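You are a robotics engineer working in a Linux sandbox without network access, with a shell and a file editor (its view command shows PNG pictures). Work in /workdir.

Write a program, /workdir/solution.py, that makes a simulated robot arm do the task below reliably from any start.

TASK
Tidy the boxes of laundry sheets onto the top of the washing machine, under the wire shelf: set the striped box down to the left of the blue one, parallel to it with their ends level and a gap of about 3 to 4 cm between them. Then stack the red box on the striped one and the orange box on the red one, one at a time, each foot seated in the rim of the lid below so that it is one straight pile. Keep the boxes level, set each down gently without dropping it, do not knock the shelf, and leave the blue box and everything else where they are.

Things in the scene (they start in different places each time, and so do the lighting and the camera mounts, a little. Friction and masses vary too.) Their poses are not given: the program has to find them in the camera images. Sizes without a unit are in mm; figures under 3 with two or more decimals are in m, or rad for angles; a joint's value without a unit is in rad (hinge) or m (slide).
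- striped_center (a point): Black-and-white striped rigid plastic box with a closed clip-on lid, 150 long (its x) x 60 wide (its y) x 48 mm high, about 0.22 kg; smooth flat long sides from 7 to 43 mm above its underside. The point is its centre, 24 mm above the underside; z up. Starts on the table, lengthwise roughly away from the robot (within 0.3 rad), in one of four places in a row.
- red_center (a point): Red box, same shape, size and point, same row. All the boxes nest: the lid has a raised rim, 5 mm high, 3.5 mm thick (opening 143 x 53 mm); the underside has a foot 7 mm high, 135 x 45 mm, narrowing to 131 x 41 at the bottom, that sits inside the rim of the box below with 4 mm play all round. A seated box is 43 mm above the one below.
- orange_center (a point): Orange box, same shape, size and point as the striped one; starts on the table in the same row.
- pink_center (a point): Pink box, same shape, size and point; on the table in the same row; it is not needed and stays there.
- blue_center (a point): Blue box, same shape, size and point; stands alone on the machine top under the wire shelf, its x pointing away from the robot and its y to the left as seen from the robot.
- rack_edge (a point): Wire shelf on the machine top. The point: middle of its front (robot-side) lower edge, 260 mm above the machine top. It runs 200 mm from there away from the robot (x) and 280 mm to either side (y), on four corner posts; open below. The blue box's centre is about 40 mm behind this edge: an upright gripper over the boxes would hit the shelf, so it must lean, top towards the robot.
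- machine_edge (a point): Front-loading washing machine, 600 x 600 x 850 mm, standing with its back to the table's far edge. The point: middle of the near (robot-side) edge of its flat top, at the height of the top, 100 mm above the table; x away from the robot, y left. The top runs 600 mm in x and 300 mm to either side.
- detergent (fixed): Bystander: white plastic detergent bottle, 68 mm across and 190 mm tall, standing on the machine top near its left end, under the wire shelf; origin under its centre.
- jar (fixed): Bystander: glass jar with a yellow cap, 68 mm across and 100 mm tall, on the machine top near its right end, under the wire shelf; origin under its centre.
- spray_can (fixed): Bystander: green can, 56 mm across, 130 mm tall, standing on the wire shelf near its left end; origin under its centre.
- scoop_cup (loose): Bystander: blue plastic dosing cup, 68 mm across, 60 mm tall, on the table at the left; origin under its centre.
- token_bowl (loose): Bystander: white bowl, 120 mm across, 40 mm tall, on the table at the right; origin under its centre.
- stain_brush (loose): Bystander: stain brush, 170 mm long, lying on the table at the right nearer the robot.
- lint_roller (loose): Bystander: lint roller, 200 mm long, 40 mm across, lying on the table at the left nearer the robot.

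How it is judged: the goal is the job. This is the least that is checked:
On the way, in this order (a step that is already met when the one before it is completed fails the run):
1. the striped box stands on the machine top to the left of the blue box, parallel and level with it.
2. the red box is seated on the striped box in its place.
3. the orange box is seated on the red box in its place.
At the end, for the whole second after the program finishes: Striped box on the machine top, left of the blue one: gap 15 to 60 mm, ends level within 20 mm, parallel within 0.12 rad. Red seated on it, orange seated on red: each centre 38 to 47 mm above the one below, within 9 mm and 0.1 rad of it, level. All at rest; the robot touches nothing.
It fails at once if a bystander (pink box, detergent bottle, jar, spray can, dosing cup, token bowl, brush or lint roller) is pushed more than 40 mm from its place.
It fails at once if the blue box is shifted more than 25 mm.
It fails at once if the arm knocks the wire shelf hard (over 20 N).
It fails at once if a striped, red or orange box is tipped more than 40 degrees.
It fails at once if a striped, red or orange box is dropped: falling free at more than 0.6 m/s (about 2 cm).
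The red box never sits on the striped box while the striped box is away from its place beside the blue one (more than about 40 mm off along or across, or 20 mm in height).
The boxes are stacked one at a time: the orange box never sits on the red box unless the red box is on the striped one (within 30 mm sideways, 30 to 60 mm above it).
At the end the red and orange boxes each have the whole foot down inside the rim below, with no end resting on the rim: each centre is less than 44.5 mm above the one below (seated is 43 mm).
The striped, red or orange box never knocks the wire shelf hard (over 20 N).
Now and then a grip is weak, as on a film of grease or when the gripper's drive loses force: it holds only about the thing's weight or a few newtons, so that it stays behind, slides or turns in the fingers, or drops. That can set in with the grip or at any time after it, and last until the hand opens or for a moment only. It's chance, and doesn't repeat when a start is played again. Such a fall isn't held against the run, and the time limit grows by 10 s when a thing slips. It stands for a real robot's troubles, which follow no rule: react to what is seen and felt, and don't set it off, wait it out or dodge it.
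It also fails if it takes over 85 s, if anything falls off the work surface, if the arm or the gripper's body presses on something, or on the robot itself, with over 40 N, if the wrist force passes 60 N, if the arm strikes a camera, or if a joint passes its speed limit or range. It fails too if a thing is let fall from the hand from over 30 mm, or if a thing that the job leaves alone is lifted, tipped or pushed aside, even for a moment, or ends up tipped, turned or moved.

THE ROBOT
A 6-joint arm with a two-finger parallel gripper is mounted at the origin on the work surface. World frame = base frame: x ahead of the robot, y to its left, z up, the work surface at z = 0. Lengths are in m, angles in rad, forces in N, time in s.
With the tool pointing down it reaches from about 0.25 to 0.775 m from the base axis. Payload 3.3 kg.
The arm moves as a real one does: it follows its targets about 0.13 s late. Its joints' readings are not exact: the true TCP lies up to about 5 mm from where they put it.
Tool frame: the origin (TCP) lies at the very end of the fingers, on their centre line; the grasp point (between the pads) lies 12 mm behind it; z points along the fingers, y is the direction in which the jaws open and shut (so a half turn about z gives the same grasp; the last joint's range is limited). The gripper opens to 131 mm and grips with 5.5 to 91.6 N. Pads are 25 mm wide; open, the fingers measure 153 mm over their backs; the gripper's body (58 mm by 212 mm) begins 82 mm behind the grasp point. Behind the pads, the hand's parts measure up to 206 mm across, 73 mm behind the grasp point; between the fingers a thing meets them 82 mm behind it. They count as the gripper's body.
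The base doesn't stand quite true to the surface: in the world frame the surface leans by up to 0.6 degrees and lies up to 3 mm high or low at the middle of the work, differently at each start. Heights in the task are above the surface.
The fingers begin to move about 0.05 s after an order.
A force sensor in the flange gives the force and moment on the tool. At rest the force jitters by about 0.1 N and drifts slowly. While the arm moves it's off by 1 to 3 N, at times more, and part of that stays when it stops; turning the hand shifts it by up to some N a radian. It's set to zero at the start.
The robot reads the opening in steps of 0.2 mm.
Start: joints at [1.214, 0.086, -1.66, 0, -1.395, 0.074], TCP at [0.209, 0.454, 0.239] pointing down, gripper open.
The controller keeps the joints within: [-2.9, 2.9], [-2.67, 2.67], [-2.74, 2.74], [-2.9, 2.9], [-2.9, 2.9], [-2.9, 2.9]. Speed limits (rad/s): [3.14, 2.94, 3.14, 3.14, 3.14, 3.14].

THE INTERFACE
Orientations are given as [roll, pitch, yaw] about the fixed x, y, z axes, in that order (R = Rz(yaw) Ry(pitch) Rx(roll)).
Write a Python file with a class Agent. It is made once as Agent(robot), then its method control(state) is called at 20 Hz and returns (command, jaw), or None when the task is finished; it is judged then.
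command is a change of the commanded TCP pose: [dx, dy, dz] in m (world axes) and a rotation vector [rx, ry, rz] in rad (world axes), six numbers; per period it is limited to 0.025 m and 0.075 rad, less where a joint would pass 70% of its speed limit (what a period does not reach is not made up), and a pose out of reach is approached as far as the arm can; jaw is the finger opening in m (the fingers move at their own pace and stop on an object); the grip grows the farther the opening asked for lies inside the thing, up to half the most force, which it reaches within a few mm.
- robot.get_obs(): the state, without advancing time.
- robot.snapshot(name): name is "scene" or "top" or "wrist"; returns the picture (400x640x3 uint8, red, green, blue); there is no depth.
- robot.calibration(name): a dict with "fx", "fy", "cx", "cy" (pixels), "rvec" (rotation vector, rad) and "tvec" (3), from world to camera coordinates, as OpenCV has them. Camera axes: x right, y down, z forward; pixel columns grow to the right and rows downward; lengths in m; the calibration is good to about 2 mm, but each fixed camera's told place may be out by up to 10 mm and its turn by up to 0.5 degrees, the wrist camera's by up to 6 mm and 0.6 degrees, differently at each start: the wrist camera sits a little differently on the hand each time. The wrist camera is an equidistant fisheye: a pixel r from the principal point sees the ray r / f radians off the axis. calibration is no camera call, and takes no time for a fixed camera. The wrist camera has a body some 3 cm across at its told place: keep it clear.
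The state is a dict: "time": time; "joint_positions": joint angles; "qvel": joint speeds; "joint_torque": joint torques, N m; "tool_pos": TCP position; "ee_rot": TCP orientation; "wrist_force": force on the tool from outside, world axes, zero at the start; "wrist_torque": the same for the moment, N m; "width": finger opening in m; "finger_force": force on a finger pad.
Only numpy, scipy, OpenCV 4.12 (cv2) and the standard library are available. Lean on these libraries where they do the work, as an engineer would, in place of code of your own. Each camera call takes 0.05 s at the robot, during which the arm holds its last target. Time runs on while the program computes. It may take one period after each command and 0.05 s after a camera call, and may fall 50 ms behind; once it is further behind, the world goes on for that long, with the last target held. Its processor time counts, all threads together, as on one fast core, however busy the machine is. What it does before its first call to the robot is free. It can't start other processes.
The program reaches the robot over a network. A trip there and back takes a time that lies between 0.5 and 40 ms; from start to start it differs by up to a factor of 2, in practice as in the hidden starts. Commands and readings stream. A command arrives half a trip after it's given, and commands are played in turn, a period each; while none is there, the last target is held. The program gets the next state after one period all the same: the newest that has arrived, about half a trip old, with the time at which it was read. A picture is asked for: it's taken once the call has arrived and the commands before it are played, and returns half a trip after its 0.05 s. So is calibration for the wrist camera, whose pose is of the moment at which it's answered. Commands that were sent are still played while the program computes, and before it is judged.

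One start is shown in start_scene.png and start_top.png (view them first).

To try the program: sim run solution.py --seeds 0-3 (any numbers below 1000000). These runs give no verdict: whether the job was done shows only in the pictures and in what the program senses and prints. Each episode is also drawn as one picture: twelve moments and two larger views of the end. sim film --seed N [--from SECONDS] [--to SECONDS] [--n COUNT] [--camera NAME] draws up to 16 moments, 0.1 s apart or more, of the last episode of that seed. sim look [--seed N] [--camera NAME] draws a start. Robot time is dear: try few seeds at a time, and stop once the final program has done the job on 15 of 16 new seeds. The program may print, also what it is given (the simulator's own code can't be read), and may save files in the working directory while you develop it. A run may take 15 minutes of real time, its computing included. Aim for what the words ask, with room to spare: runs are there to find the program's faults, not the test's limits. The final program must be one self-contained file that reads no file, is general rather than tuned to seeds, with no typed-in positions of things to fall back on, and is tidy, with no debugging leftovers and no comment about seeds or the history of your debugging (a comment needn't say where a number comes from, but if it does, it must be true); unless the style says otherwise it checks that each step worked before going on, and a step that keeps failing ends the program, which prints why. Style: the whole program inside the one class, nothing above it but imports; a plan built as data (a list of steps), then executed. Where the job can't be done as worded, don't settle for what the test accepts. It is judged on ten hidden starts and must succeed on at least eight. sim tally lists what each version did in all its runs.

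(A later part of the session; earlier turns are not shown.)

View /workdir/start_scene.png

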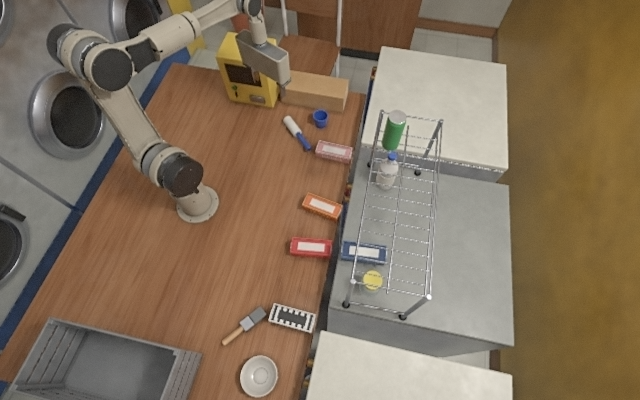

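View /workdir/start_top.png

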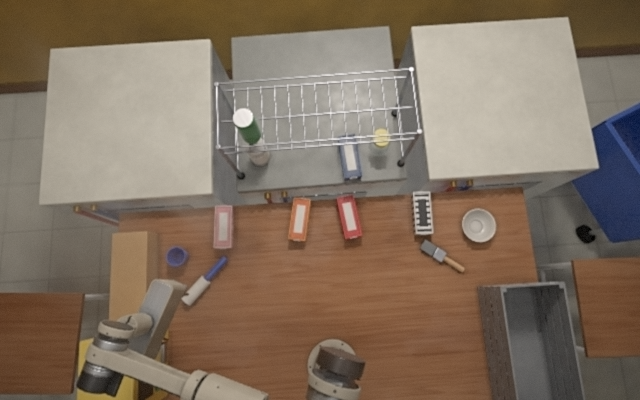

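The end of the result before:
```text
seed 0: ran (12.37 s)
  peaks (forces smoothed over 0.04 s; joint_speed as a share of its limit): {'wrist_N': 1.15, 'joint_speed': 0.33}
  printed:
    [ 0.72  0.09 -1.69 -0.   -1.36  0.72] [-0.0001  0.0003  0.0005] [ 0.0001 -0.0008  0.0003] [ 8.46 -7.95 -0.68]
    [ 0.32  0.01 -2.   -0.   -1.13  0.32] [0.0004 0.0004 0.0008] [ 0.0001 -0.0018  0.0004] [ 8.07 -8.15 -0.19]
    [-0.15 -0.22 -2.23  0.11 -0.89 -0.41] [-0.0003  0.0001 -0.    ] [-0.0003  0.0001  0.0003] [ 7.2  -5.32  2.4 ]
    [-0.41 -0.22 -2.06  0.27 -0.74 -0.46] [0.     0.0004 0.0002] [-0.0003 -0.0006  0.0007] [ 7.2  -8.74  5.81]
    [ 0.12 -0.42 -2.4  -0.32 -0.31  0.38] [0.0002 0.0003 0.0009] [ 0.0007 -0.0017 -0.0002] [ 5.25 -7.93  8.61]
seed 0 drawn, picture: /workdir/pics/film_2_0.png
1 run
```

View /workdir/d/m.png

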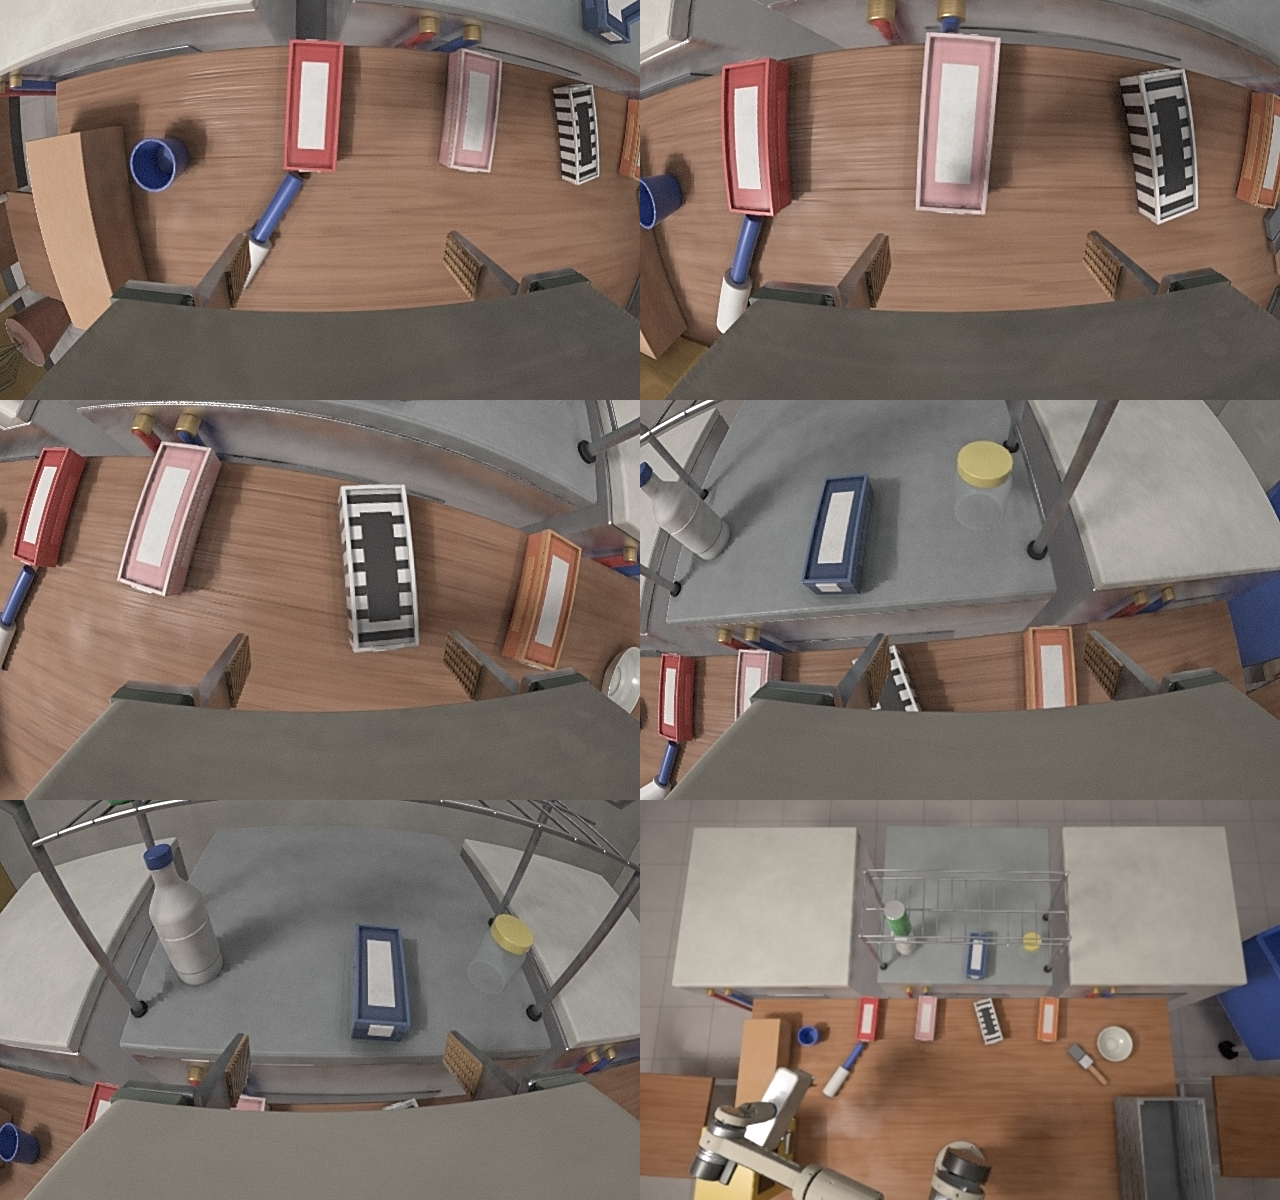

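```bash
cd /workdir; cat > kin.py <<'E'
import numpy as np,pickle
from scipy.spatial.transform import Rotation as Ro
from scipy.optimize import least_squares
log,shots=pickle.load(open('d/probe1.pkl','rb'))
Q=np.array([s['joint_positions'] for s in log]);P=np.array([s['tool_pos'] for s in log]);R=Ro.from_euler('xyz',[s['ee_rot'] for s in log])
import itertools
def chain(q,sg):
    ax='zyyzyz';M=np.eye(3);out=[]
    for a,x,s in zip(ax,q,sg):
        M=M@Ro.from_euler(a,s*x).as_matrix();out.append(M)
    return out
best=[]
for sg in itertools.product([1,-1],repeat=6):
    D=Ro.from_matrix([chain(q,sg)[-1].T@r.as_matrix() for q,r in zip(Q[::10],R[::10])])
    best.append(((D*D.mean().inv()).magnitude().max(),sg,D.mean().as_rotvec()))
best.sort(key=lambda x:x[0]);print(best[:3]);sg=best[0][1]
A=np.vstack([np.hstack([np.eye(3)]+chain(q,sg)) for q in Q])
x=np.linalg.lstsq(A,P.ravel(),rcond=1e-6)[0];print(x.reshape(-1,3).round(4),np.abs(A@x-P.ravel()).max())
for n,im,c,st in shots:
    if n=='wrist':
        Rc=Ro.from_rotvec(c['rvec']).as_matrix(); p=-Rc.T@c['tvec'];Rt=Ro.from_euler('xyz',st['ee_rot']).as_matrix()
        print((Rt.T@(p-st['tool_pos'])).round(4),Ro.from_matrix(Rt.T@Rc.T).as_rotvec().round(4))
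print(np.diff([s['time'] for s in log]).round(3)[:60])
print(np.array([s['wrist_force'] for s in log])[::5].round(1))
E
python3 kin.py; python3 -c "
import cv2,numpy as np
f=lambda i,y,x:cv2.resize(cv2.imread(f'd/a{i}.png')[y:y+200,x:x+130],None,fx=4,fy=4,interpolation=cv2.INTER_CUBIC)
cv2.imwrite('d/z.png',np.hstack([f(5,25,60),f(6,70,315),f(8,80,320)]))"
```

View /workdir/d/z.png

View /workdir/pics/film_2_0.png

```text
[(np.float64(9.14284302933819e-16), (1, 1, -1, 1, -1, 1), array([4.26605680e-17, 6.97573700e-16, 3.14159265e+00])), (np.float64(0.400594423953342), (1, -1, 1, -1, -1, -1), array([ 2.95474947, -0.03388005, -0.92104819])), (np.float64(0.6258398773057018), (1, -1, -1, 1, -1, 1), array([-0.34725637, -0.09410676,  3.10549298]))]
[[-0.      0.      0.1395]
 [-0.      0.0045  0.1395]
 [ 0.      0.0045  0.3918]
 [ 0.      0.0045  0.2361]
 [-0.     -0.0252  0.2361]
 [ 0.     -0.0252  0.1741]
 [-0.     -0.      0.1741]] 6.38378239159465e-16
[ 0.0841 -0.0193 -0.184 ] [-0.2205 -0.2225  1.5597]
[ 0.0841 -0.0193 -0.184 ] [-0.2206 -0.2225  1.5597]
[ 0.0841 -0.0192 -0.1839] [-0.2208 -0.2226  1.5597]
[ 0.0841 -0.0193 -0.184 ] [-0.2203 -0.2225  1.5598]
[ 0.0841 -0.0193 -0.184 ] [-0.2205 -0.2225  1.5597]
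[ 0.0841 -0.0193 -0.184 ] [-0.2206 -0.2224  1.5595]
[0.242 0.05  0.05  0.05  0.05  0.05  0.05  0.05  0.05  0.05  0.05  0.05
 0.05  0.05  0.05  0.05  0.05  0.05  0.05  0.05  0.05  0.05  0.05  0.05
 0.05  0.05  0.05  0.05  0.05  0.05  0.05  0.05  0.05  0.05  0.05  0.05
 0.05  0.05  0.05  0.05  0.05  0.05  0.05  0.05  0.05  0.05  0.05  0.05
 0.05  0.05  0.125 0.05  0.05  0.05  0.05  0.05  0.05  0.05  0.05  0.05 ]
[[  0.    0.    0. ]
 [ -0.9   0.   -0.4]
 [ -0.7   0.8  -0.2]
 [  1.7  -1.8  -0.7]
 [  4.5  -1.6  -0.4]
 [  6.5  -4.5  -0.5]
 [  7.   -5.9  -1.1]
 [  9.3  -6.7  -0.5]
 [  8.4  -8.2  -0.2]
 [  7.9  -7.7  -0.6]
 [  8.5  -8.   -0.7]
 [  8.3  -8.1   1. ]
 [  8.7  -7.5   1. ]
 [  8.9  -7.2  -0.9]
 [  8.8  -8.9   0.4]
 [  8.   -6.7   0. ]
 [  9.   -9.1  -0.5]
 [  8.3  -8.   -0.2]
 [  8.1  -8.2  -0.2]
 [  8.3  -7.   -1. ]
 [  8.4  -6.9   0.9]
 [  6.9  -6.2   1.5]
 [  9.2  -7.4   1.2]
 [  8.5  -5.9   1.4]
 [  7.7  -6.3   2.5]
 [  7.5  -5.5   2.6]
 [  7.2  -5.3   2.4]
 [  7.6  -4.5   3.1]
 [  6.3  -6.    3.1]
 [  6.8  -6.2   2.6]
 [  7.3  -5.5   5.5]
 [  6.3  -8.7   6.1]
 [  6.9  -9.2   6.6]
 [  7.2  -8.9   5.7]
 [  7.2  -8.7   5.8]
 [  7.4 -10.1   6.5]
 [  6.1  -9.3   6.8]
 [  6.4  -9.    7.1]
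 [  4.8  -7.1   6.6]
 [  4.6  -6.7   9. ]
 [  5.5  -8.2   8.2]
 [  5.7  -8.6   9. ]
 [  5.3  -7.9   8.6]]
```

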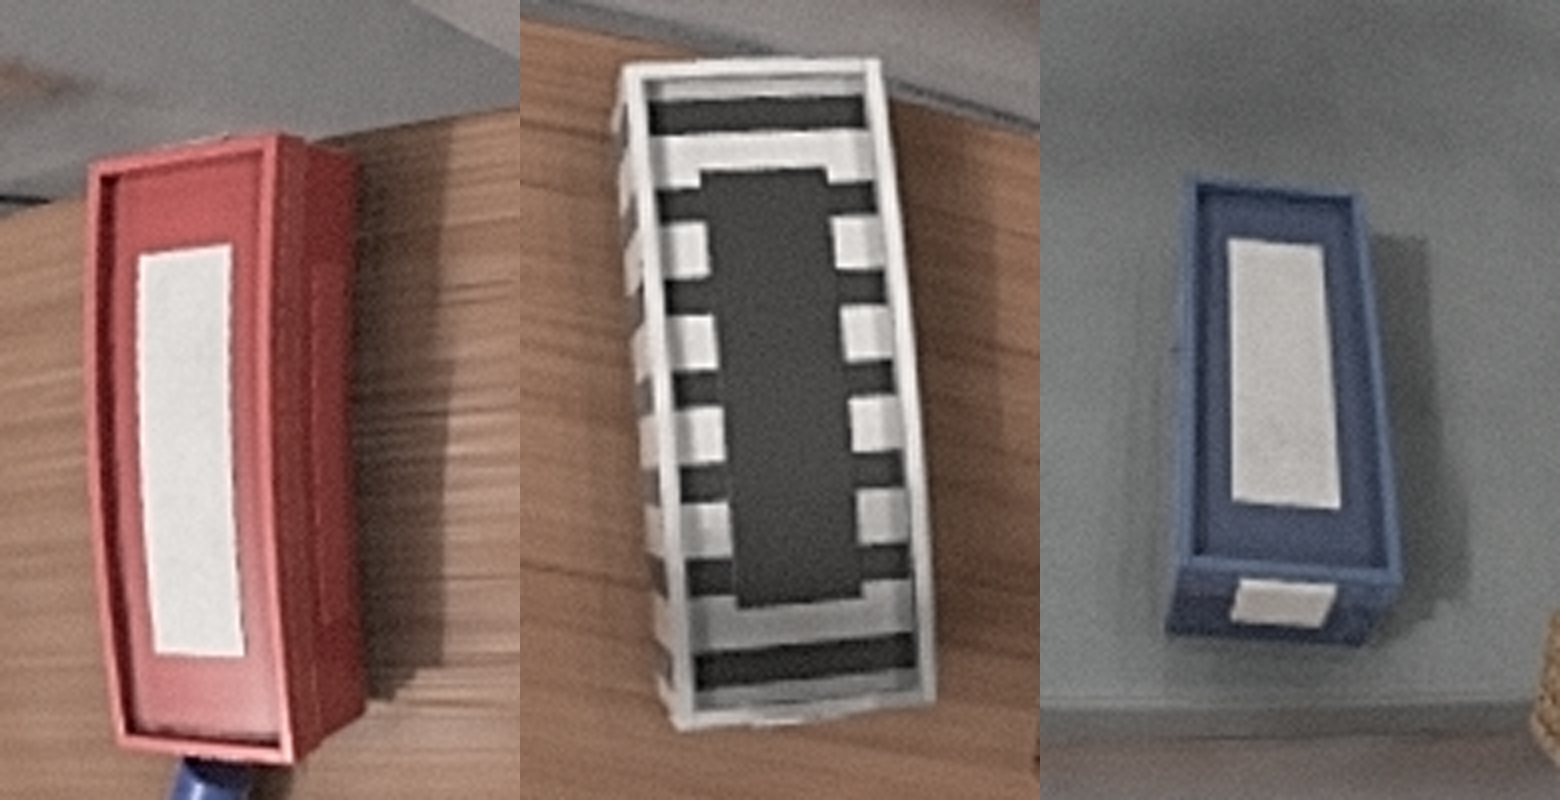

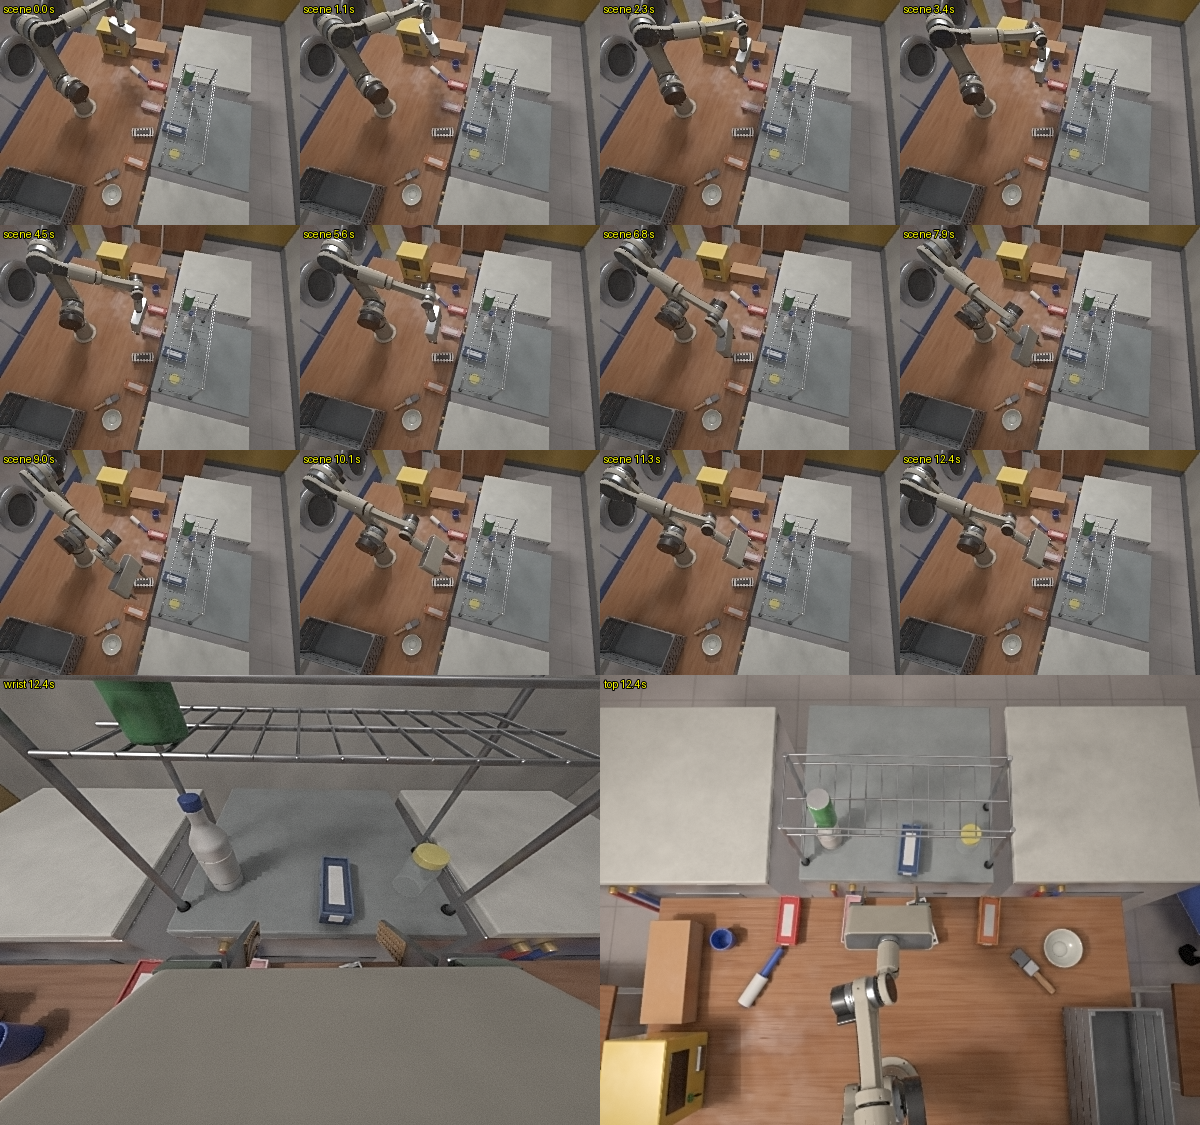

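```bash
cd /workdir; cat >> kin.py <<'E'
print(x.reshape(-1,3).round(6))
n,im,c,st=shots[0]
Rc=Ro.from_rotvec(c['rvec']).as_matrix(); p=-Rc.T@c['tvec']
def bp(u,v,z):
    d=Rc.T@np.array([(u-c['cx'])/c['fx'],(v-c['cy'])/c['fy'],1]);return (p+d*(z-p[2])/d[2]).round(3)
for u,v,z in [(228,219,.045),(286,218,.045),(348,221,.045),(408,219,.045),(337,154,.145),(335,144,.36),(335,185,.1),(335,198,0),(269,187,.06)]: print(bp(u,v,z))
E
python3 kin.py | tail -16
cat > ik.py <<'E'
import numpy as np
from scipy.spatial.transform import Rotation as Ro
def ori(yaw,lean): return (Ro.from_euler('z',yaw)*Ro.from_euler('y',-np.radians(lean))*Ro.from_euler('x',np.pi)).as_matrix()
AX=np.array([[0,0,1],[0,1,0],[0,-1,0],[0,0,1],[0,-1,0],[0,0,1.]])
L=np.array([[0,.0135,.279],[0,0,.3918],[0,0,.4722],[0,-.0504,0],[0,0,.3482],[0,0,0]])
def fk(q):
    M=np.eye(3);p=np.zeros(3);a=[];o=[]
    for i in range(6):
        a.append(M@AX[i]);o.append(p);M=M@Ro.from_rotvec(AX[i]*q[i]).as_matrix();p=p+M@L[i]
    a=np.array(a);J=np.vstack([np.cross(a,p-np.array(o)).T,a.T])
    return p,M@np.diag([-1,-1,1]),J
def ik(q,p,R):
    for i in range(30):
        pp,RR,J=fk(q);e=np.r_[p-pp,Ro.from_matrix(R@RR.T).as_rotvec()]
        if np.abs(e).max()<1e-5:break
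        q=q+J.T@np.linalg.solve(J@J.T+1e-5*np.eye(6),e)
    return q
q0=np.array([1.214,.086,-1.66,0,-1.395,.074])
def path(q,a,b,n=30):
    qs=[]
    for u in np.linspace(0,1,n):
        v=np.array(a)*(1-u)+np.array(b)*u;q=ik(q,v[:3],ori(v[3],v[4]));qs.append(q)
    return np.array(qs)
if __name__=='__main__':
  np.set_printoptions(precision=2,suppress=True,linewidth=200)
  print(fk(q0)[0])
  for lean in (40,45,50):
    print('lean',lean)
    for y in (.33,.11,0,-.11,-.33):
      for yaw in (-.3,0,.3):
        a=[.209,.454,.239,1.14,0];b=[.5,y,.2,yaw,lean];c=[.5,y,.02,yaw,lean]
        q=path(q0,a,b)[-1];qs=path(q,b,c)
        print(y,yaw,q,qs[-1],'minsv %.3f'%min(np.linalg.svd(fk(x)[2])[1][-1] for x in qs))
    print(path(q,b,[.72,0,.12,0,lean])[-1])
E
python3 ik.py
```

```text
[[-0.        0.        0.139495]
 [-0.        0.004493  0.139495]
 [ 0.        0.004493  0.39176 ]
 [ 0.        0.004493  0.2361  ]
 [-0.       -0.02522   0.2361  ]
 [ 0.       -0.02522   0.17415 ]
 [-0.       -0.        0.17415 ]]
[0.504 0.322 0.045]
[0.506 0.12  0.045]
[ 0.493 -0.096  0.045]
[ 0.498 -0.305  0.045]
[ 0.705 -0.059  0.145]
[ 0.665 -0.05   0.36 ]
[ 0.609 -0.052  0.1  ]
[ 0.584 -0.053  0.   ]
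[0.614 0.179 0.06 ]
[0.21 0.45 0.24]
lean 40
0.33 -0.3 [ 0.99  0.15 -1.93 -0.82 -1.01  1.72] [ 0.96  0.44 -2.05 -1.1  -0.76  2.14] minsv 0.188
0.33 0 [ 0.92  0.01 -2.09 -0.83 -0.77  1.46] [ 0.86  0.32 -2.22 -1.4  -0.52  2.11] minsv 0.115
0.33 0.3 [ 0.81 -0.1  -2.18 -0.67 -0.53  1.01] [ 0.66  0.24 -2.33 -1.96 -0.25  2.25] minsv 0.053
0.11 -0.3 [ 0.62 -0.25 -2.32 -0.81 -0.78  1.42] [ 0.52  0.13 -2.47 -1.55 -0.49  2.23] minsv 0.090
0.11 0 [ 0.48 -0.37 -2.39 -0.58 -0.57  0.88] [ 0.21  0.04 -2.55 -2.35 -0.19  2.52] minsv 0.032
0.11 0.3 [ 0.28 -0.4  -2.34  0.03 -0.5  -0.04] [ 0.17  0.03 -2.39  1.19 -0.09 -1.29] minsv 0.012
0 -0.3 [ 0.32 -0.38 -2.4  -0.67 -0.64  1.07] [ 0.11  0.03 -2.58 -2.01 -0.29  2.35] minsv 0.048
0 0 [ 0.13 -0.44 -2.39 -0.17 -0.51  0.25] [-19.12   9.4  -10.04  34.74   8.14 -15.85] minsv 0.001
0 0.3 [-0.12 -0.38 -2.29  0.46 -0.63 -0.71] [-0.22  0.04 -2.37  1.28 -0.34 -1.68] minsv 0.067
-0.11 -0.3 [-0.04 -0.4  -2.38 -0.36 -0.5   0.52] [ -0.33   0.02  -2.41 -10.21  -0.01  10.18] minsv 0.001
-0.11 0 [-0.26 -0.37 -2.29  0.32 -0.56 -0.48] [-0.38  0.05 -2.36  1.29 -0.25 -1.58] minsv 0.049
-0.11 0.3 [-0.47 -0.25 -2.17  0.67 -0.8  -1.15] [-0.53  0.13 -2.27  1.18 -0.54 -1.82] minsv 0.118
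-0.33 -0.3 [-0.66 -0.1  -2.07  0.45 -0.56 -0.67] [-0.73  0.25 -2.13  1.18 -0.29 -1.5 ] minsv 0.072
-0.33 0 [-0.82  0.01 -1.94  0.7  -0.81 -1.22] [-0.85  0.33 -2.02  1.1  -0.57 -1.74] minsv 0.150
-0.33 0.3 [-0.9   0.15 -1.78  0.76 -1.06 -1.53] [-0.91  0.44 -1.87  0.96 -0.82 -1.89] minsv 0.229
[ 0.07  0.28 -1.92 -0.19 -0.25  0.24]
lean 45
0.33 -0.3 [ 1.02  0.16 -1.98 -0.94 -1.02  1.85] [ 1.    0.47 -2.08 -1.23 -0.81  2.29] minsv 0.191
0.33 0 [ 0.95 -0.   -2.16 -1.01 -0.75  1.64] [ 0.88  0.35 -2.26 -1.63 -0.58  2.34] minsv 0.121
0.33 0.3 [ 0.82 -0.13 -2.27 -0.93 -0.45  1.26] [ 0.64  0.26 -2.36 -2.34 -0.33  2.61] minsv 0.059
0.11 -0.3 [ 0.65 -0.27 -2.39 -0.98 -0.77  1.6 ] [ 0.53  0.16 -2.51 -1.77 -0.56  2.47] minsv 0.097
0.11 0 [ 0.49 -0.41 -2.48 -0.79 -0.49  1.09] [ 0.2   0.06 -2.58 -2.67 -0.31  2.83] minsv 0.035
0.11 0.3 [ 0.28 -0.45 -2.42  0.04 -0.38 -0.05] [-0.    0.04 -2.46  2.07 -0.24 -2.3 ] minsv 0.011
0 -0.3 [ 0.34 -0.42 -2.49 -0.87 -0.58  1.27] [ 0.09  0.06 -2.61 -2.34 -0.38  2.66] minsv 0.053
0 0 [ 0.14 -0.5  -2.48 -0.26 -0.39  0.34] [103.55 100.51  21.38 -44.42  68.9   53.75] minsv 0.000
0 0.3 [-0.17 -0.42 -2.34  0.62 -0.58 -0.88] [-0.33  0.06 -2.42  1.62 -0.43 -2.09] minsv 0.073
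-0.11 -0.3 [-0.03 -0.45 -2.47 -0.52 -0.39  0.68] [ -9.33  -3.2   -2.53 -59.97   4.56 -43.74] minsv 0.002
-0.11 0 [-0.29 -0.41 -2.35  0.46 -0.48 -0.62] [-0.49  0.07 -2.42  1.75 -0.35 -2.12] minsv 0.054
-0.11 0.3 [-0.54 -0.27 -2.22  0.83 -0.79 -1.32] [-0.62  0.17 -2.3   1.38 -0.61 -2.09] minsv 0.122
-0.33 -0.3 [-0.7  -0.13 -2.12  0.63 -0.48 -0.86] [-0.81  0.26 -2.18  1.6  -0.35 -1.98] minsv 0.077
-0.33 0 [-0.87 -0.   -1.99  0.86 -0.79 -1.38] [-0.91  0.35 -2.05  1.29 -0.62 -1.98] minsv 0.152
-0.33 0.3 [-0.95  0.16 -1.81  0.87 -1.07 -1.65] [-0.97  0.47 -1.88  1.08 -0.87 -2.04] minsv 0.232
[ 0.06  0.26 -2.04 -0.59 -0.08  0.63]
lean 50
0.33 -0.3 [ 1.05  0.17 -2.02 -1.05 -1.04  1.97] [ 1.03  0.51 -2.09 -1.34 -0.87  2.42] minsv 0.197
0.33 0 [ 0.97 -0.   -2.22 -1.19 -0.75  1.82] [ 0.89  0.38 -2.29 -1.8  -0.66  2.53] minsv 0.133
0.33 0.3 [ 0.8  -0.15 -2.35 -1.27 -0.4   1.58] [ 0.64  0.29 -2.39 -2.53 -0.46  2.8 ] minsv 0.065
0.11 -0.3 [ 0.68 -0.27 -2.45 -1.15 -0.77  1.78] [ 0.56  0.21 -2.53 -1.93 -0.67  2.65] minsv 0.105
0.11 0 [ 0.48 -0.44 -2.56 -1.07 -0.42  1.36] [ 0.2   0.11 -2.61 -2.79 -0.47  2.96] minsv 0.038
0.11 0.3 [ 0.28 -0.48 -2.49  0.07 -0.26 -0.08] [-0.08  0.09 -2.53  2.37 -0.42 -2.67] minsv 0.010
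0 -0.3 [ 0.35 -0.44 -2.57 -1.11 -0.54  1.5 ] [ 0.1   0.11 -2.64 -2.51 -0.53  2.84] minsv 0.057
0 0 [ 0.14 -0.54 -2.57 -0.42 -0.26  0.5 ] [ 37.86 -15.47  52.88 119.26 -45.5   25.24] minsv 0.000
0 0.3 [-0.23 -0.44 -2.39  0.83 -0.55 -1.11] [-0.42  0.11 -2.46  1.85 -0.55 -2.4 ] minsv 0.080
-0.11 -0.3 [-0.04 -0.48 -2.57 -0.8  -0.28  0.95] [  3.27  -3.35  -2.57 -16.03   4.74  19.14] minsv 0.000
-0.11 0 [-0.34 -0.44 -2.4   0.68 -0.42 -0.86] [-0.58  0.11 -2.47  2.02 -0.48 -2.47] minsv 0.059
-0.11 0.3 [-0.61 -0.27 -2.26  1.   -0.81 -1.51] [-0.69  0.22 -2.33  1.54 -0.7  -2.31] minsv 0.131
-0.33 -0.3 [-0.74 -0.14 -2.17  0.88 -0.44 -1.13] [-0.88  0.29 -2.23  1.9  -0.46 -2.33] minsv 0.085
-0.33 0 [-0.92 -0.   -2.03  1.02 -0.8  -1.56] [-0.98  0.38 -2.08  1.46 -0.69 -2.19] minsv 0.160
-0.33 0.3 [-1.    0.18 -1.84  0.98 -1.09 -1.77] [-1.02  0.51 -1.89  1.19 -0.93 -2.17] minsv 0.238
[-0.16  0.2  -2.12 -2.96  0.06  2.85]
```

```bash
cd /workdir; cat > rect.py <<'E'
import numpy as np,pickle,cv2
from scipy.spatial.transform import Rotation as Ro
log,shots=pickle.load(open('d/probe1.pkl','rb'))
def proj(c,P):
    X=P@Ro.from_rotvec(c['rvec']).as_matrix().T+c['tvec'];r=np.hypot(X[...,0],X[...,1]);k=np.arctan2(r,X[...,2])/r
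    return np.stack([c['cx']+c['fx']*k*X[...,0],c['cy']+c['fy']*k*X[...,1]],-1)
out=[]
for i,x,y,yaw,z in [(4,.506,.12,-.06,.043),(5,.493,-.096,.27,.043),(3,.504,.322,-.03,.043),(7,.705,-.059,-.05,.143)]:
    n,im,c,st=shots[i]
    a,b=np.meshgrid(np.arange(100,-100,-.2),np.arange(45,-45,-.2),indexing='ij');a/=1e3;b/=1e3
    P=np.stack([x+a*np.cos(yaw)-b*np.sin(yaw),y+a*np.sin(yaw)+b*np.cos(yaw),z+0*a],-1)
    out.append(cv2.remap(im,proj(c,P).astype(np.float32),None,cv2.INTER_CUBIC))
cv2.imwrite('d/z.png',np.hstack(out)[...,::-1])
E
python3 rect.py
cat > ik2.py <<'E'
from ik import *
np.set_printoptions(precision=2,suppress=True,linewidth=200)
for lean in (35,40,45,48):
  for x,y in((.48,.1),(.52,.1),(.5,-.1),(.5,.33)):
    az=np.arctan2(y,x);print('lean',lean,x,y)
    for s in (-1,1):
        q=path(q0,[.209,.454,.239,1.14,0],[x,y,.2,az+s*.5,lean])[-1];q=path(q,[x,y,.2,az+s*.5,lean],[x,y,.02,az+s*.5,lean])[-1]
        r=[]
        for d in (.5,.4,.3,.25,.2,.15,.1,.05,0):
            q=ik(q,np.array([x,y,.02]),ori(az+s*d,lean));r.append('%.2f:(%.2f,%.2f,%.0f)'%(s*d,q[2],max(abs(q[3]),abs(q[5])),1e3*np.linalg.svd(fk(q)[2])[1][-1]))
        print(*r[2:])
print('place')
for z,leans in((.122,(30,35,38,40)),(.165,(42,45,48)),(.208,(45,48,50))):
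  for lean in leans:
    r=[]
    for x in (.68,.72):
     for y,yaw in ((-.06,-.1),(0,0),(.1,.1),(0.1,-.1),(-.06,.1)):
        q=path(np.array([0,-.44,-2.39,0,-.5,0]),[.5,0,.25,0,30],[x,y,z,yaw,lean])[-1];r.append('(%.1f,%.2f,%.0f)'%(q[3],q[4],1e3*np.linalg.svd(fk(q)[2])[1][-1]))
    print(z,lean,*r)
E
python3 ik2.py
```

View /workdir/d/z.png

```text
lean 35 0.48 0.1
-0.30:(-2.55,1.86,46) -0.25:(-2.56,1.84,37) -0.20:(-2.57,1.84,28) -0.15:(-2.58,1.87,18) -0.10:(-2.58,2.11,4) -0.05:(-2.60,1.83,2) 0.00:(-2.59,1.28,2)
0.30:(-2.36,1.22,70) 0.25:(-2.38,1.09,59) 0.20:(-2.39,0.92,49) 0.15:(-2.42,0.68,38) 0.10:(-2.45,0.30,27) 0.05:(-2.53,0.47,8) 0.00:(-2.59,1.28,2)
lean 35 0.52 0.1
-0.30:(-2.45,1.83,49) -0.25:(-2.46,1.82,39) -0.20:(-2.47,1.82,30) -0.15:(-2.48,1.85,20) -0.10:(-2.48,2.00,8) -0.05:(-2.49,1.96,2) 0.00:(-2.49,1.16,3)
0.30:(-2.26,1.18,76) 0.25:(-2.28,1.06,65) 0.20:(-2.30,0.90,54) 0.15:(-2.32,0.67,44) 0.10:(-2.35,0.32,32) 0.05:(-2.41,0.31,13) 0.00:(-2.49,1.16,3)
lean 35 0.5 -0.1
-0.30:(-2.50,1.85,48) -0.25:(-2.51,1.84,38) -0.20:(-2.52,1.84,28) -0.15:(-2.53,1.87,19) -0.10:(-2.53,2.09,6) -0.05:(-2.55,1.31,10) 0.00:(-2.55,1.23,2)
0.30:(-2.31,1.20,73) 0.25:(-2.33,1.08,62) 0.20:(-2.34,0.91,51) 0.15:(-2.37,0.68,41) 0.10:(-2.40,0.32,29) 0.05:(-2.47,0.40,10) 0.00:(-2.55,1.23,2)
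lean 35 0.5 0.33
-0.30:(-2.27,1.69,56) -0.25:(-2.28,1.66,45) -0.20:(-2.29,1.63,35) -0.15:(-2.30,1.59,25) -0.10:(-2.30,1.53,16) -0.05:(-2.30,1.40,8) 0.00:(-2.27,0.77,11)
0.30:(-2.09,1.08,90) 0.25:(-2.10,0.95,78) 0.20:(-2.12,0.80,68) 0.15:(-2.14,0.59,57) 0.10:(-2.17,0.30,46) 0.05:(-2.21,0.11,30) 0.00:(-2.27,0.77,11)
lean 40 0.48 0.1
-0.30:(-2.60,2.35,48) -0.25:(-2.61,2.43,40) -0.20:(-2.60,2.59,33) -0.15:(-2.58,2.92,24) -0.10:(-2.47,3.94,0) -0.05:(-2.68,2.13,6) 0.00:(-21.39,28.11,154)
0.30:(-2.40,1.68,66) 0.25:(-2.41,1.63,55) 0.20:(-2.42,1.57,44) 0.15:(-2.43,1.49,33) 0.10:(-2.44,1.37,21) 0.05:(-2.46,0.96,4) 0.00:(-2.52,46.87,142)
lean 40 0.52 0.1
-0.30:(-2.50,2.33,52) -0.25:(-2.51,2.42,45) -0.20:(-2.50,2.57,38) -0.15:(-2.48,2.84,29) -0.10:(-2.41,3.59,6) -0.05:(-3.92,8.51,6) 0.00:(83.85,135.82,88)
0.30:(-2.30,1.65,70) 0.25:(-2.31,1.60,58) 0.20:(-2.32,1.54,47) 0.15:(-2.33,1.46,35) 0.10:(-2.34,1.33,23) 0.05:(-2.36,0.92,6) 0.00:(-2.46,37.62,3)
lean 40 0.5 -0.1
-0.30:(-2.55,2.34,50) -0.25:(-2.56,2.43,43) -0.20:(-2.55,2.59,35) -0.15:(-2.53,2.88,27) -0.10:(-2.44,3.73,4) -0.05:(-7.76,27.28,4) 0.00:(-22.64,12.49,171)
0.30:(-2.35,1.67,68) 0.25:(-2.36,1.62,57) 0.20:(-2.37,1.56,46) 0.15:(-2.38,1.48,34) 0.10:(-2.39,1.36,22) 0.05:(-2.41,0.99,6) 0.00:(-15.20,93.03,4)
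lean 40 0.5 0.33
-0.30:(-2.33,2.23,57) -0.25:(-2.33,2.31,49) -0.20:(-2.33,2.44,41) -0.15:(-2.32,2.67,32) -0.10:(-2.25,3.38,4) -0.05:(-2.24,7.00,59) 0.00:(-2.34,6.82,3)
0.30:(-2.13,1.52,77) 0.25:(-2.14,1.46,64) 0.20:(-2.15,1.38,51) 0.15:(-2.16,1.26,39) 0.10:(-2.17,1.06,25) 0.05:(-2.21,0.48,5) 0.00:(-2.38,3.87,15)
lean 45 0.48 0.1
-0.30:(-2.63,2.66,64) -0.25:(-2.64,2.75,60) -0.20:(-2.63,2.89,57) -0.15:(-2.62,3.06,54) -0.10:(-2.59,3.33,48) -0.05:(-2.57,3.63,41) 0.00:(-2.54,3.90,39)
0.30:(-2.44,2.10,74) 0.25:(-2.46,2.11,65) 0.20:(-2.48,2.13,57) 0.15:(-2.49,2.18,50) 0.10:(-2.50,2.25,44) 0.05:(-2.52,2.37,40) 0.00:(-2.54,2.54,39)
lean 45 0.52 0.1
-0.30:(-2.54,2.65,71) -0.25:(-2.54,2.74,68) -0.20:(-2.53,2.87,65) -0.15:(-2.52,3.03,61) -0.10:(-2.50,3.26,54) -0.05:(-2.47,3.56,46) 0.00:(-2.44,3.84,42)
0.30:(-2.35,2.07,78) 0.25:(-2.36,2.09,68) 0.20:(-2.38,2.12,60) 0.15:(-2.39,2.18,52) 0.10:(-2.41,2.27,46) 0.05:(-2.42,2.40,42) 0.00:(-2.44,2.59,42)
lean 45 0.5 -0.1
-0.30:(-2.59,2.66,68) -0.25:(-2.59,2.75,64) -0.20:(-2.58,2.88,61) -0.15:(-2.57,3.04,58) -0.10:(-2.55,3.29,51) -0.05:(-2.52,3.59,44) 0.00:(-2.49,3.86,41)
0.30:(-2.39,2.09,76) 0.25:(-2.41,2.10,67) 0.20:(-2.43,2.13,59) 0.15:(-2.44,2.18,51) 0.10:(-2.46,2.27,45) 0.05:(-2.47,2.39,41) 0.00:(-2.49,2.57,41)
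lean 45 0.5 0.33
-0.30:(-2.36,2.58,78) -0.25:(-2.36,2.68,73) -0.20:(-2.36,2.80,69) -0.15:(-2.35,2.96,64) -0.10:(-2.32,3.18,56) -0.05:(-2.29,3.51,45) 0.00:(-2.26,3.84,37)
0.30:(-2.17,1.97,81) 0.25:(-2.19,1.99,70) 0.20:(-2.20,2.02,60) 0.15:(-2.21,2.08,50) 0.10:(-2.22,2.17,42) 0.05:(-2.24,2.33,37) 0.00:(-2.26,2.56,37)
lean 48 0.48 0.1
-0.30:(-2.65,2.78,76) -0.25:(-2.66,2.86,74) -0.20:(-2.65,2.96,72) -0.15:(-2.64,3.09,71) -0.10:(-2.63,3.28,66) -0.05:(-2.61,3.51,61) 0.00:(-2.59,3.73,58)
0.30:(-2.47,2.29,82) 0.25:(-2.49,2.32,74) 0.20:(-2.51,2.36,68) 0.15:(-2.53,2.42,62) 0.10:(-2.55,2.51,59) 0.05:(-2.57,2.61,57) 0.00:(-2.59,2.74,58)
lean 48 0.52 0.1
-0.30:(-2.55,2.77,85) -0.25:(-2.56,2.85,83) -0.20:(-2.55,2.95,81) -0.15:(-2.55,3.06,79) -0.10:(-2.53,3.23,75) -0.05:(-2.51,3.45,69) 0.00:(-2.49,3.67,64)
0.30:(-2.37,2.27,87) 0.25:(-2.39,2.31,79) 0.20:(-2.41,2.36,72) 0.15:(-2.43,2.43,67) 0.10:(-2.45,2.53,63) 0.05:(-2.47,2.64,62) 0.00:(-2.49,2.78,64)
lean 48 0.5 -0.1
-0.30:(-2.60,2.78,81) -0.25:(-2.61,2.86,79) -0.20:(-2.60,2.95,77) -0.15:(-2.59,3.08,75) -0.10:(-2.58,3.26,71) -0.05:(-2.56,3.48,66) 0.00:(-2.54,3.69,62)
0.30:(-2.42,2.29,85) 0.25:(-2.44,2.32,77) 0.20:(-2.46,2.37,70) 0.15:(-2.48,2.43,65) 0.10:(-2.50,2.52,61) 0.05:(-2.52,2.63,60) 0.00:(-2.54,2.77,62)
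lean 48 0.5 0.33
-0.30:(-2.38,2.71,94) -0.25:(-2.38,2.80,91) -0.20:(-2.38,2.90,89) -0.15:(-2.37,3.02,86) -0.10:(-2.36,3.17,80) -0.05:(-2.34,3.40,73) 0.00:(-2.31,3.63,66)
0.30:(-2.20,2.19,90) 0.25:(-2.22,2.24,81) 0.20:(-2.24,2.30,73) 0.15:(-2.25,2.38,67) 0.10:(-2.27,2.49,63) 0.05:(-2.29,2.62,63) 0.00:(-2.31,2.79,66)
place
0.122 30 (-0.1,-0.52,165) (-0.1,-0.52,164) (-0.1,-0.52,165) (-0.4,-0.56,170) (0.2,-0.56,179) (-0.1,-0.55,178) (-0.1,-0.55,178) (-0.1,-0.55,179) (-0.3,-0.58,179) (0.2,-0.58,194)
0.122 35 (-0.1,-0.38,119) (-0.1,-0.38,118) (-0.2,-0.38,119) (-0.6,-0.44,128) (0.3,-0.44,139) (-0.1,-0.40,131) (-0.1,-0.40,131) (-0.2,-0.41,131) (-0.5,-0.46,137) (0.2,-0.46,152)
0.122 38 (-0.2,-0.29,90) (-0.2,-0.29,90) (-0.3,-0.30,89) (-0.7,-0.37,103) (0.3,-0.38,116) (-0.2,-0.32,101) (-0.1,-0.32,101) (-0.2,-0.32,101) (-0.7,-0.39,110) (0.3,-0.39,127)
0.122 40 (-0.3,-0.23,69) (-0.2,-0.23,70) (-0.4,-0.23,68) (-0.9,-0.33,87) (0.4,-0.33,102) (-0.2,-0.26,80) (-0.2,-0.26,81) (-0.3,-0.26,79) (-0.8,-0.34,93) (0.4,-0.35,112)
0.165 42 (-0.2,-0.28,80) (-0.2,-0.28,80) (-0.4,-0.28,80) (-0.8,-0.38,100) (0.4,-0.37,108) (-0.2,-0.29,88) (-0.2,-0.29,89) (-0.3,-0.30,88) (-0.8,-0.38,104) (0.4,-0.38,117)
0.165 45 (-0.4,-0.18,51) (-0.3,-0.19,52) (-0.6,-0.19,50) (-1.1,-0.33,81) (0.5,-0.32,90) (-0.4,-0.20,58) (-0.3,-0.20,59) (-0.5,-0.20,57) (-1.0,-0.32,83) (0.5,-0.32,97)
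0.165 48 (-0.8,-0.07,16) (-0.7,-0.07,18) (-1.1,-0.07,17) (-1.4,-0.29,67) (0.7,-0.28,75) (-0.7,-0.09,22) (-0.5,-0.09,24) (-0.9,-0.09,22) (-1.3,-0.28,67) (0.7,-0.27,80)
0.208 45 (-0.2,-0.29,81) (-0.2,-0.30,81) (-0.4,-0.30,81) (-0.8,-0.40,106) (0.4,-0.39,108) (-0.2,-0.30,88) (-0.2,-0.30,88) (-0.3,-0.30,88) (-0.8,-0.40,108) (0.4,-0.40,116)
0.208 48 (-0.4,-0.20,54) (-0.3,-0.20,55) (-0.5,-0.21,54) (-1.1,-0.35,88) (0.5,-0.34,91) (-0.4,-0.21,59) (-0.3,-0.21,60) (-0.5,-0.21,59) (-1.0,-0.34,88) (0.5,-0.34,97)
0.208 50 (-0.5,-0.13,35) (-0.4,-0.14,36) (-0.8,-0.14,35) (-1.2,-0.33,78) (0.7,-0.31,81) (-0.5,-0.14,38) (-0.4,-0.14,39) (-0.7,-0.14,37) (-1.2,-0.31,77) (0.6,-0.31,86)
```

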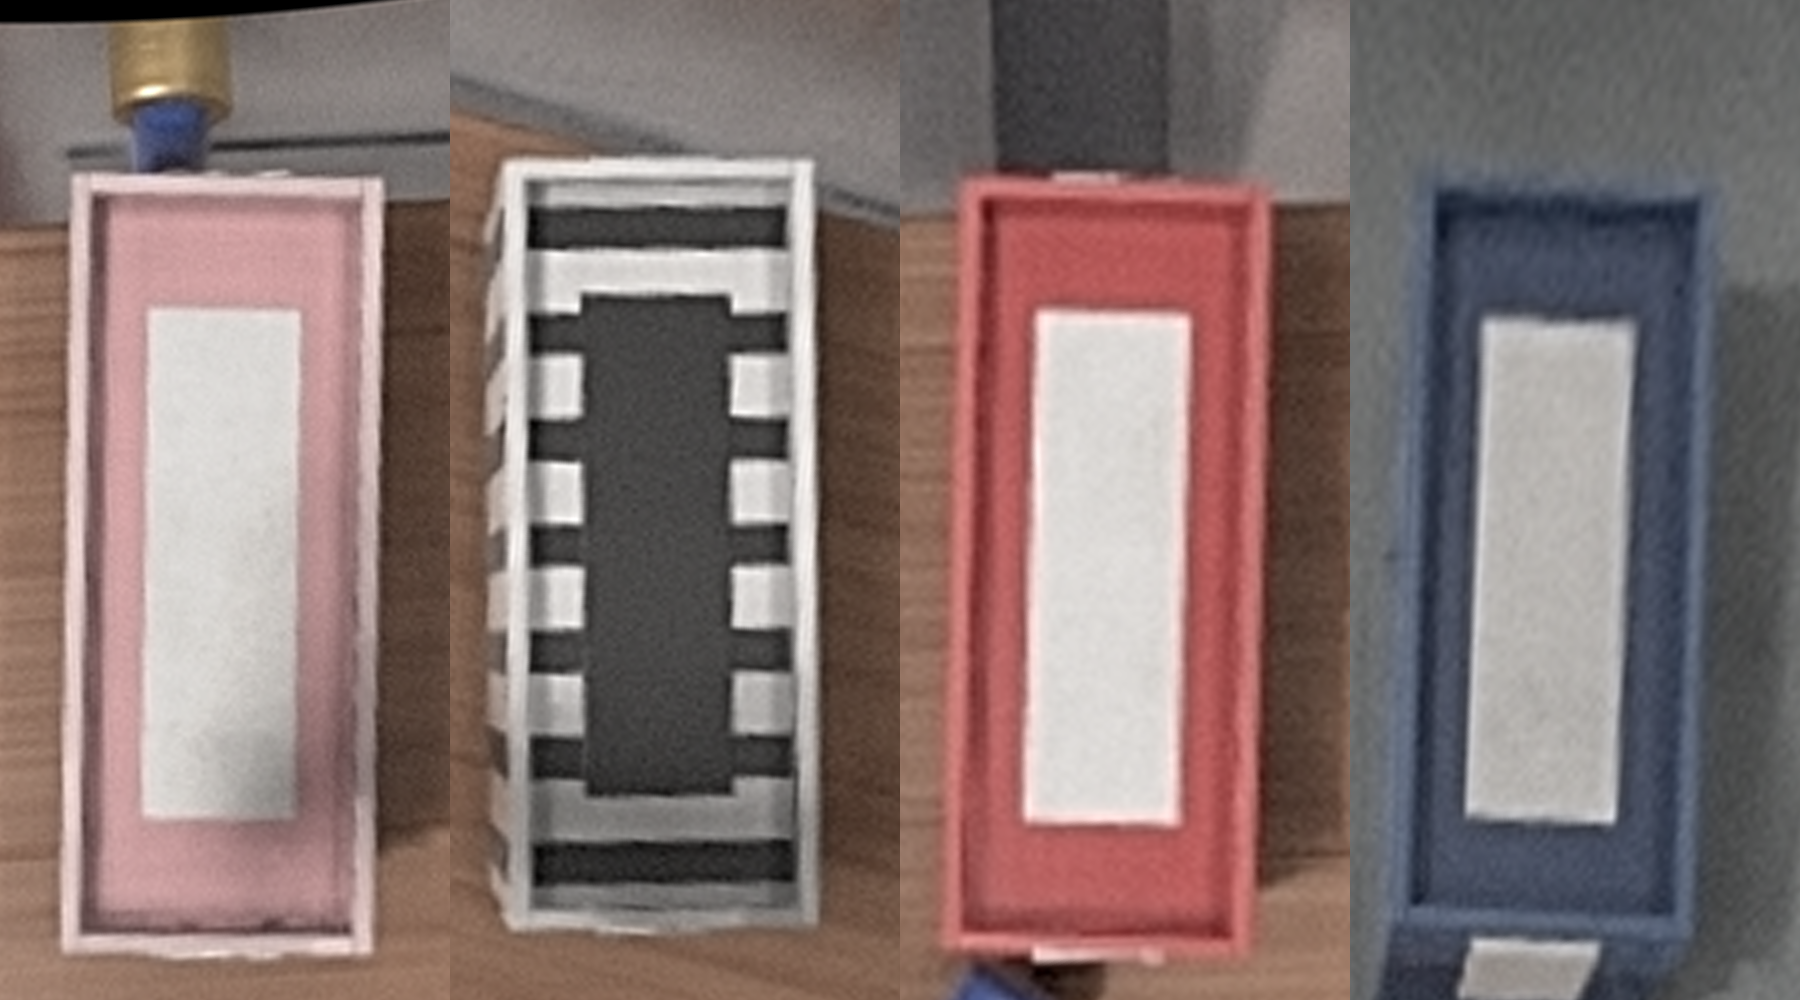

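```bash
cd /workdir; cat > probe.py <<'E'
import numpy as np, cv2, pickle, glob
from scipy.spatial.transform import Rotation as Ro
class Agent:
    def __init__(s, robot): s.r=robot
    def control(s, st):
        d={n:(s.r.snapshot(n),s.r.calibration(n)) for n in ['top','scene','wrist']}; d['st']=st
        c=d['wrist'][1];R=Ro.from_rotvec(c['rvec']).as_matrix(); p=-R.T@c['tvec'];Rt=Ro.from_euler('xyz',st['ee_rot']).as_matrix()
        print((Rt.T@(p-st['tool_pos'])).round(4),Ro.from_matrix(Rt.T@R.T).as_rotvec().round(3),c['fx'],c['cx'],c['cy'])
        pickle.dump(d,open('d/s_%d.pkl'%int(c['fx']*1000),'wb'))
E
sim run probe.py --seeds 1-8 | grep -v -e peaks -e printed; python3 -c "
import cv2,numpy as np,glob,pickle
a=[pickle.load(open(f,'rb'))['wrist'][0][180:,:,::-1] for f in sorted(glob.glob('d/s_*.pkl'))]
print(sorted(glob.glob('d/s_*.pkl')))
cv2.imwrite('d/m.png',np.vstack([np.hstack(a[i:i+2]) for i in range(0,8,2)]))"
```

View /workdir/d/m.png

```text
seed 1: ran (1.48 s)
    [ 0.0841 -0.0193 -0.184 ] [-0.221 -0.222  1.56 ] 309.70691628693146 317.91341311130464 197.9091009223601
seed 2: ran (1.49 s)
    [ 0.0841 -0.0192 -0.184 ] [-0.221 -0.222  1.56 ] 309.70691628693146 317.91341311130464 197.9091009223601
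seed 3: ran (1.5 s)
    [ 0.0841 -0.0193 -0.184 ] [-0.221 -0.222  1.56 ] 309.70691628693146 317.91341311130464 197.9091009223601
seed 4: ran (1.5 s)
    [ 0.0841 -0.0193 -0.184 ] [-0.221 -0.222  1.56 ] 309.70691628693146 317.91341311130464 197.9091009223601
seed 5: ran (1.51 s)
    [ 0.0841 -0.0192 -0.184 ] [-0.221 -0.222  1.56 ] 309.70691628693146 317.91341311130464 197.9091009223601
seed 6: ran (1.56 s, 0.06 s of it while the program computed)
    [ 0.0841 -0.0193 -0.184 ] [-0.221 -0.222  1.56 ] 309.70691628693146 317.91341311130464 197.9091009223601
seed 7: ran (1.5 s)
    [ 0.0841 -0.0193 -0.184 ] [-0.221 -0.222  1.56 ] 309.70691628693146 317.91341311130464 197.9091009223601
seed 8: ran (1.51 s)
    [ 0.0841 -0.0192 -0.184 ] [-0.221 -0.222  1.56 ] 309.70691628693146 317.91341311130464 197.9091009223601
8 run
['d/s_309706.pkl']
Traceback (most recent call last):
  File "<string>", line 5, in <module>
    cv2.imwrite('d/m.png',np.vstack([np.hstack(a[i:i+2]) for i in range(0,8,2)]))
                                     ~~~~~~~~~^^^^^^^^^^
ValueError: need at least one array to concatenate
```

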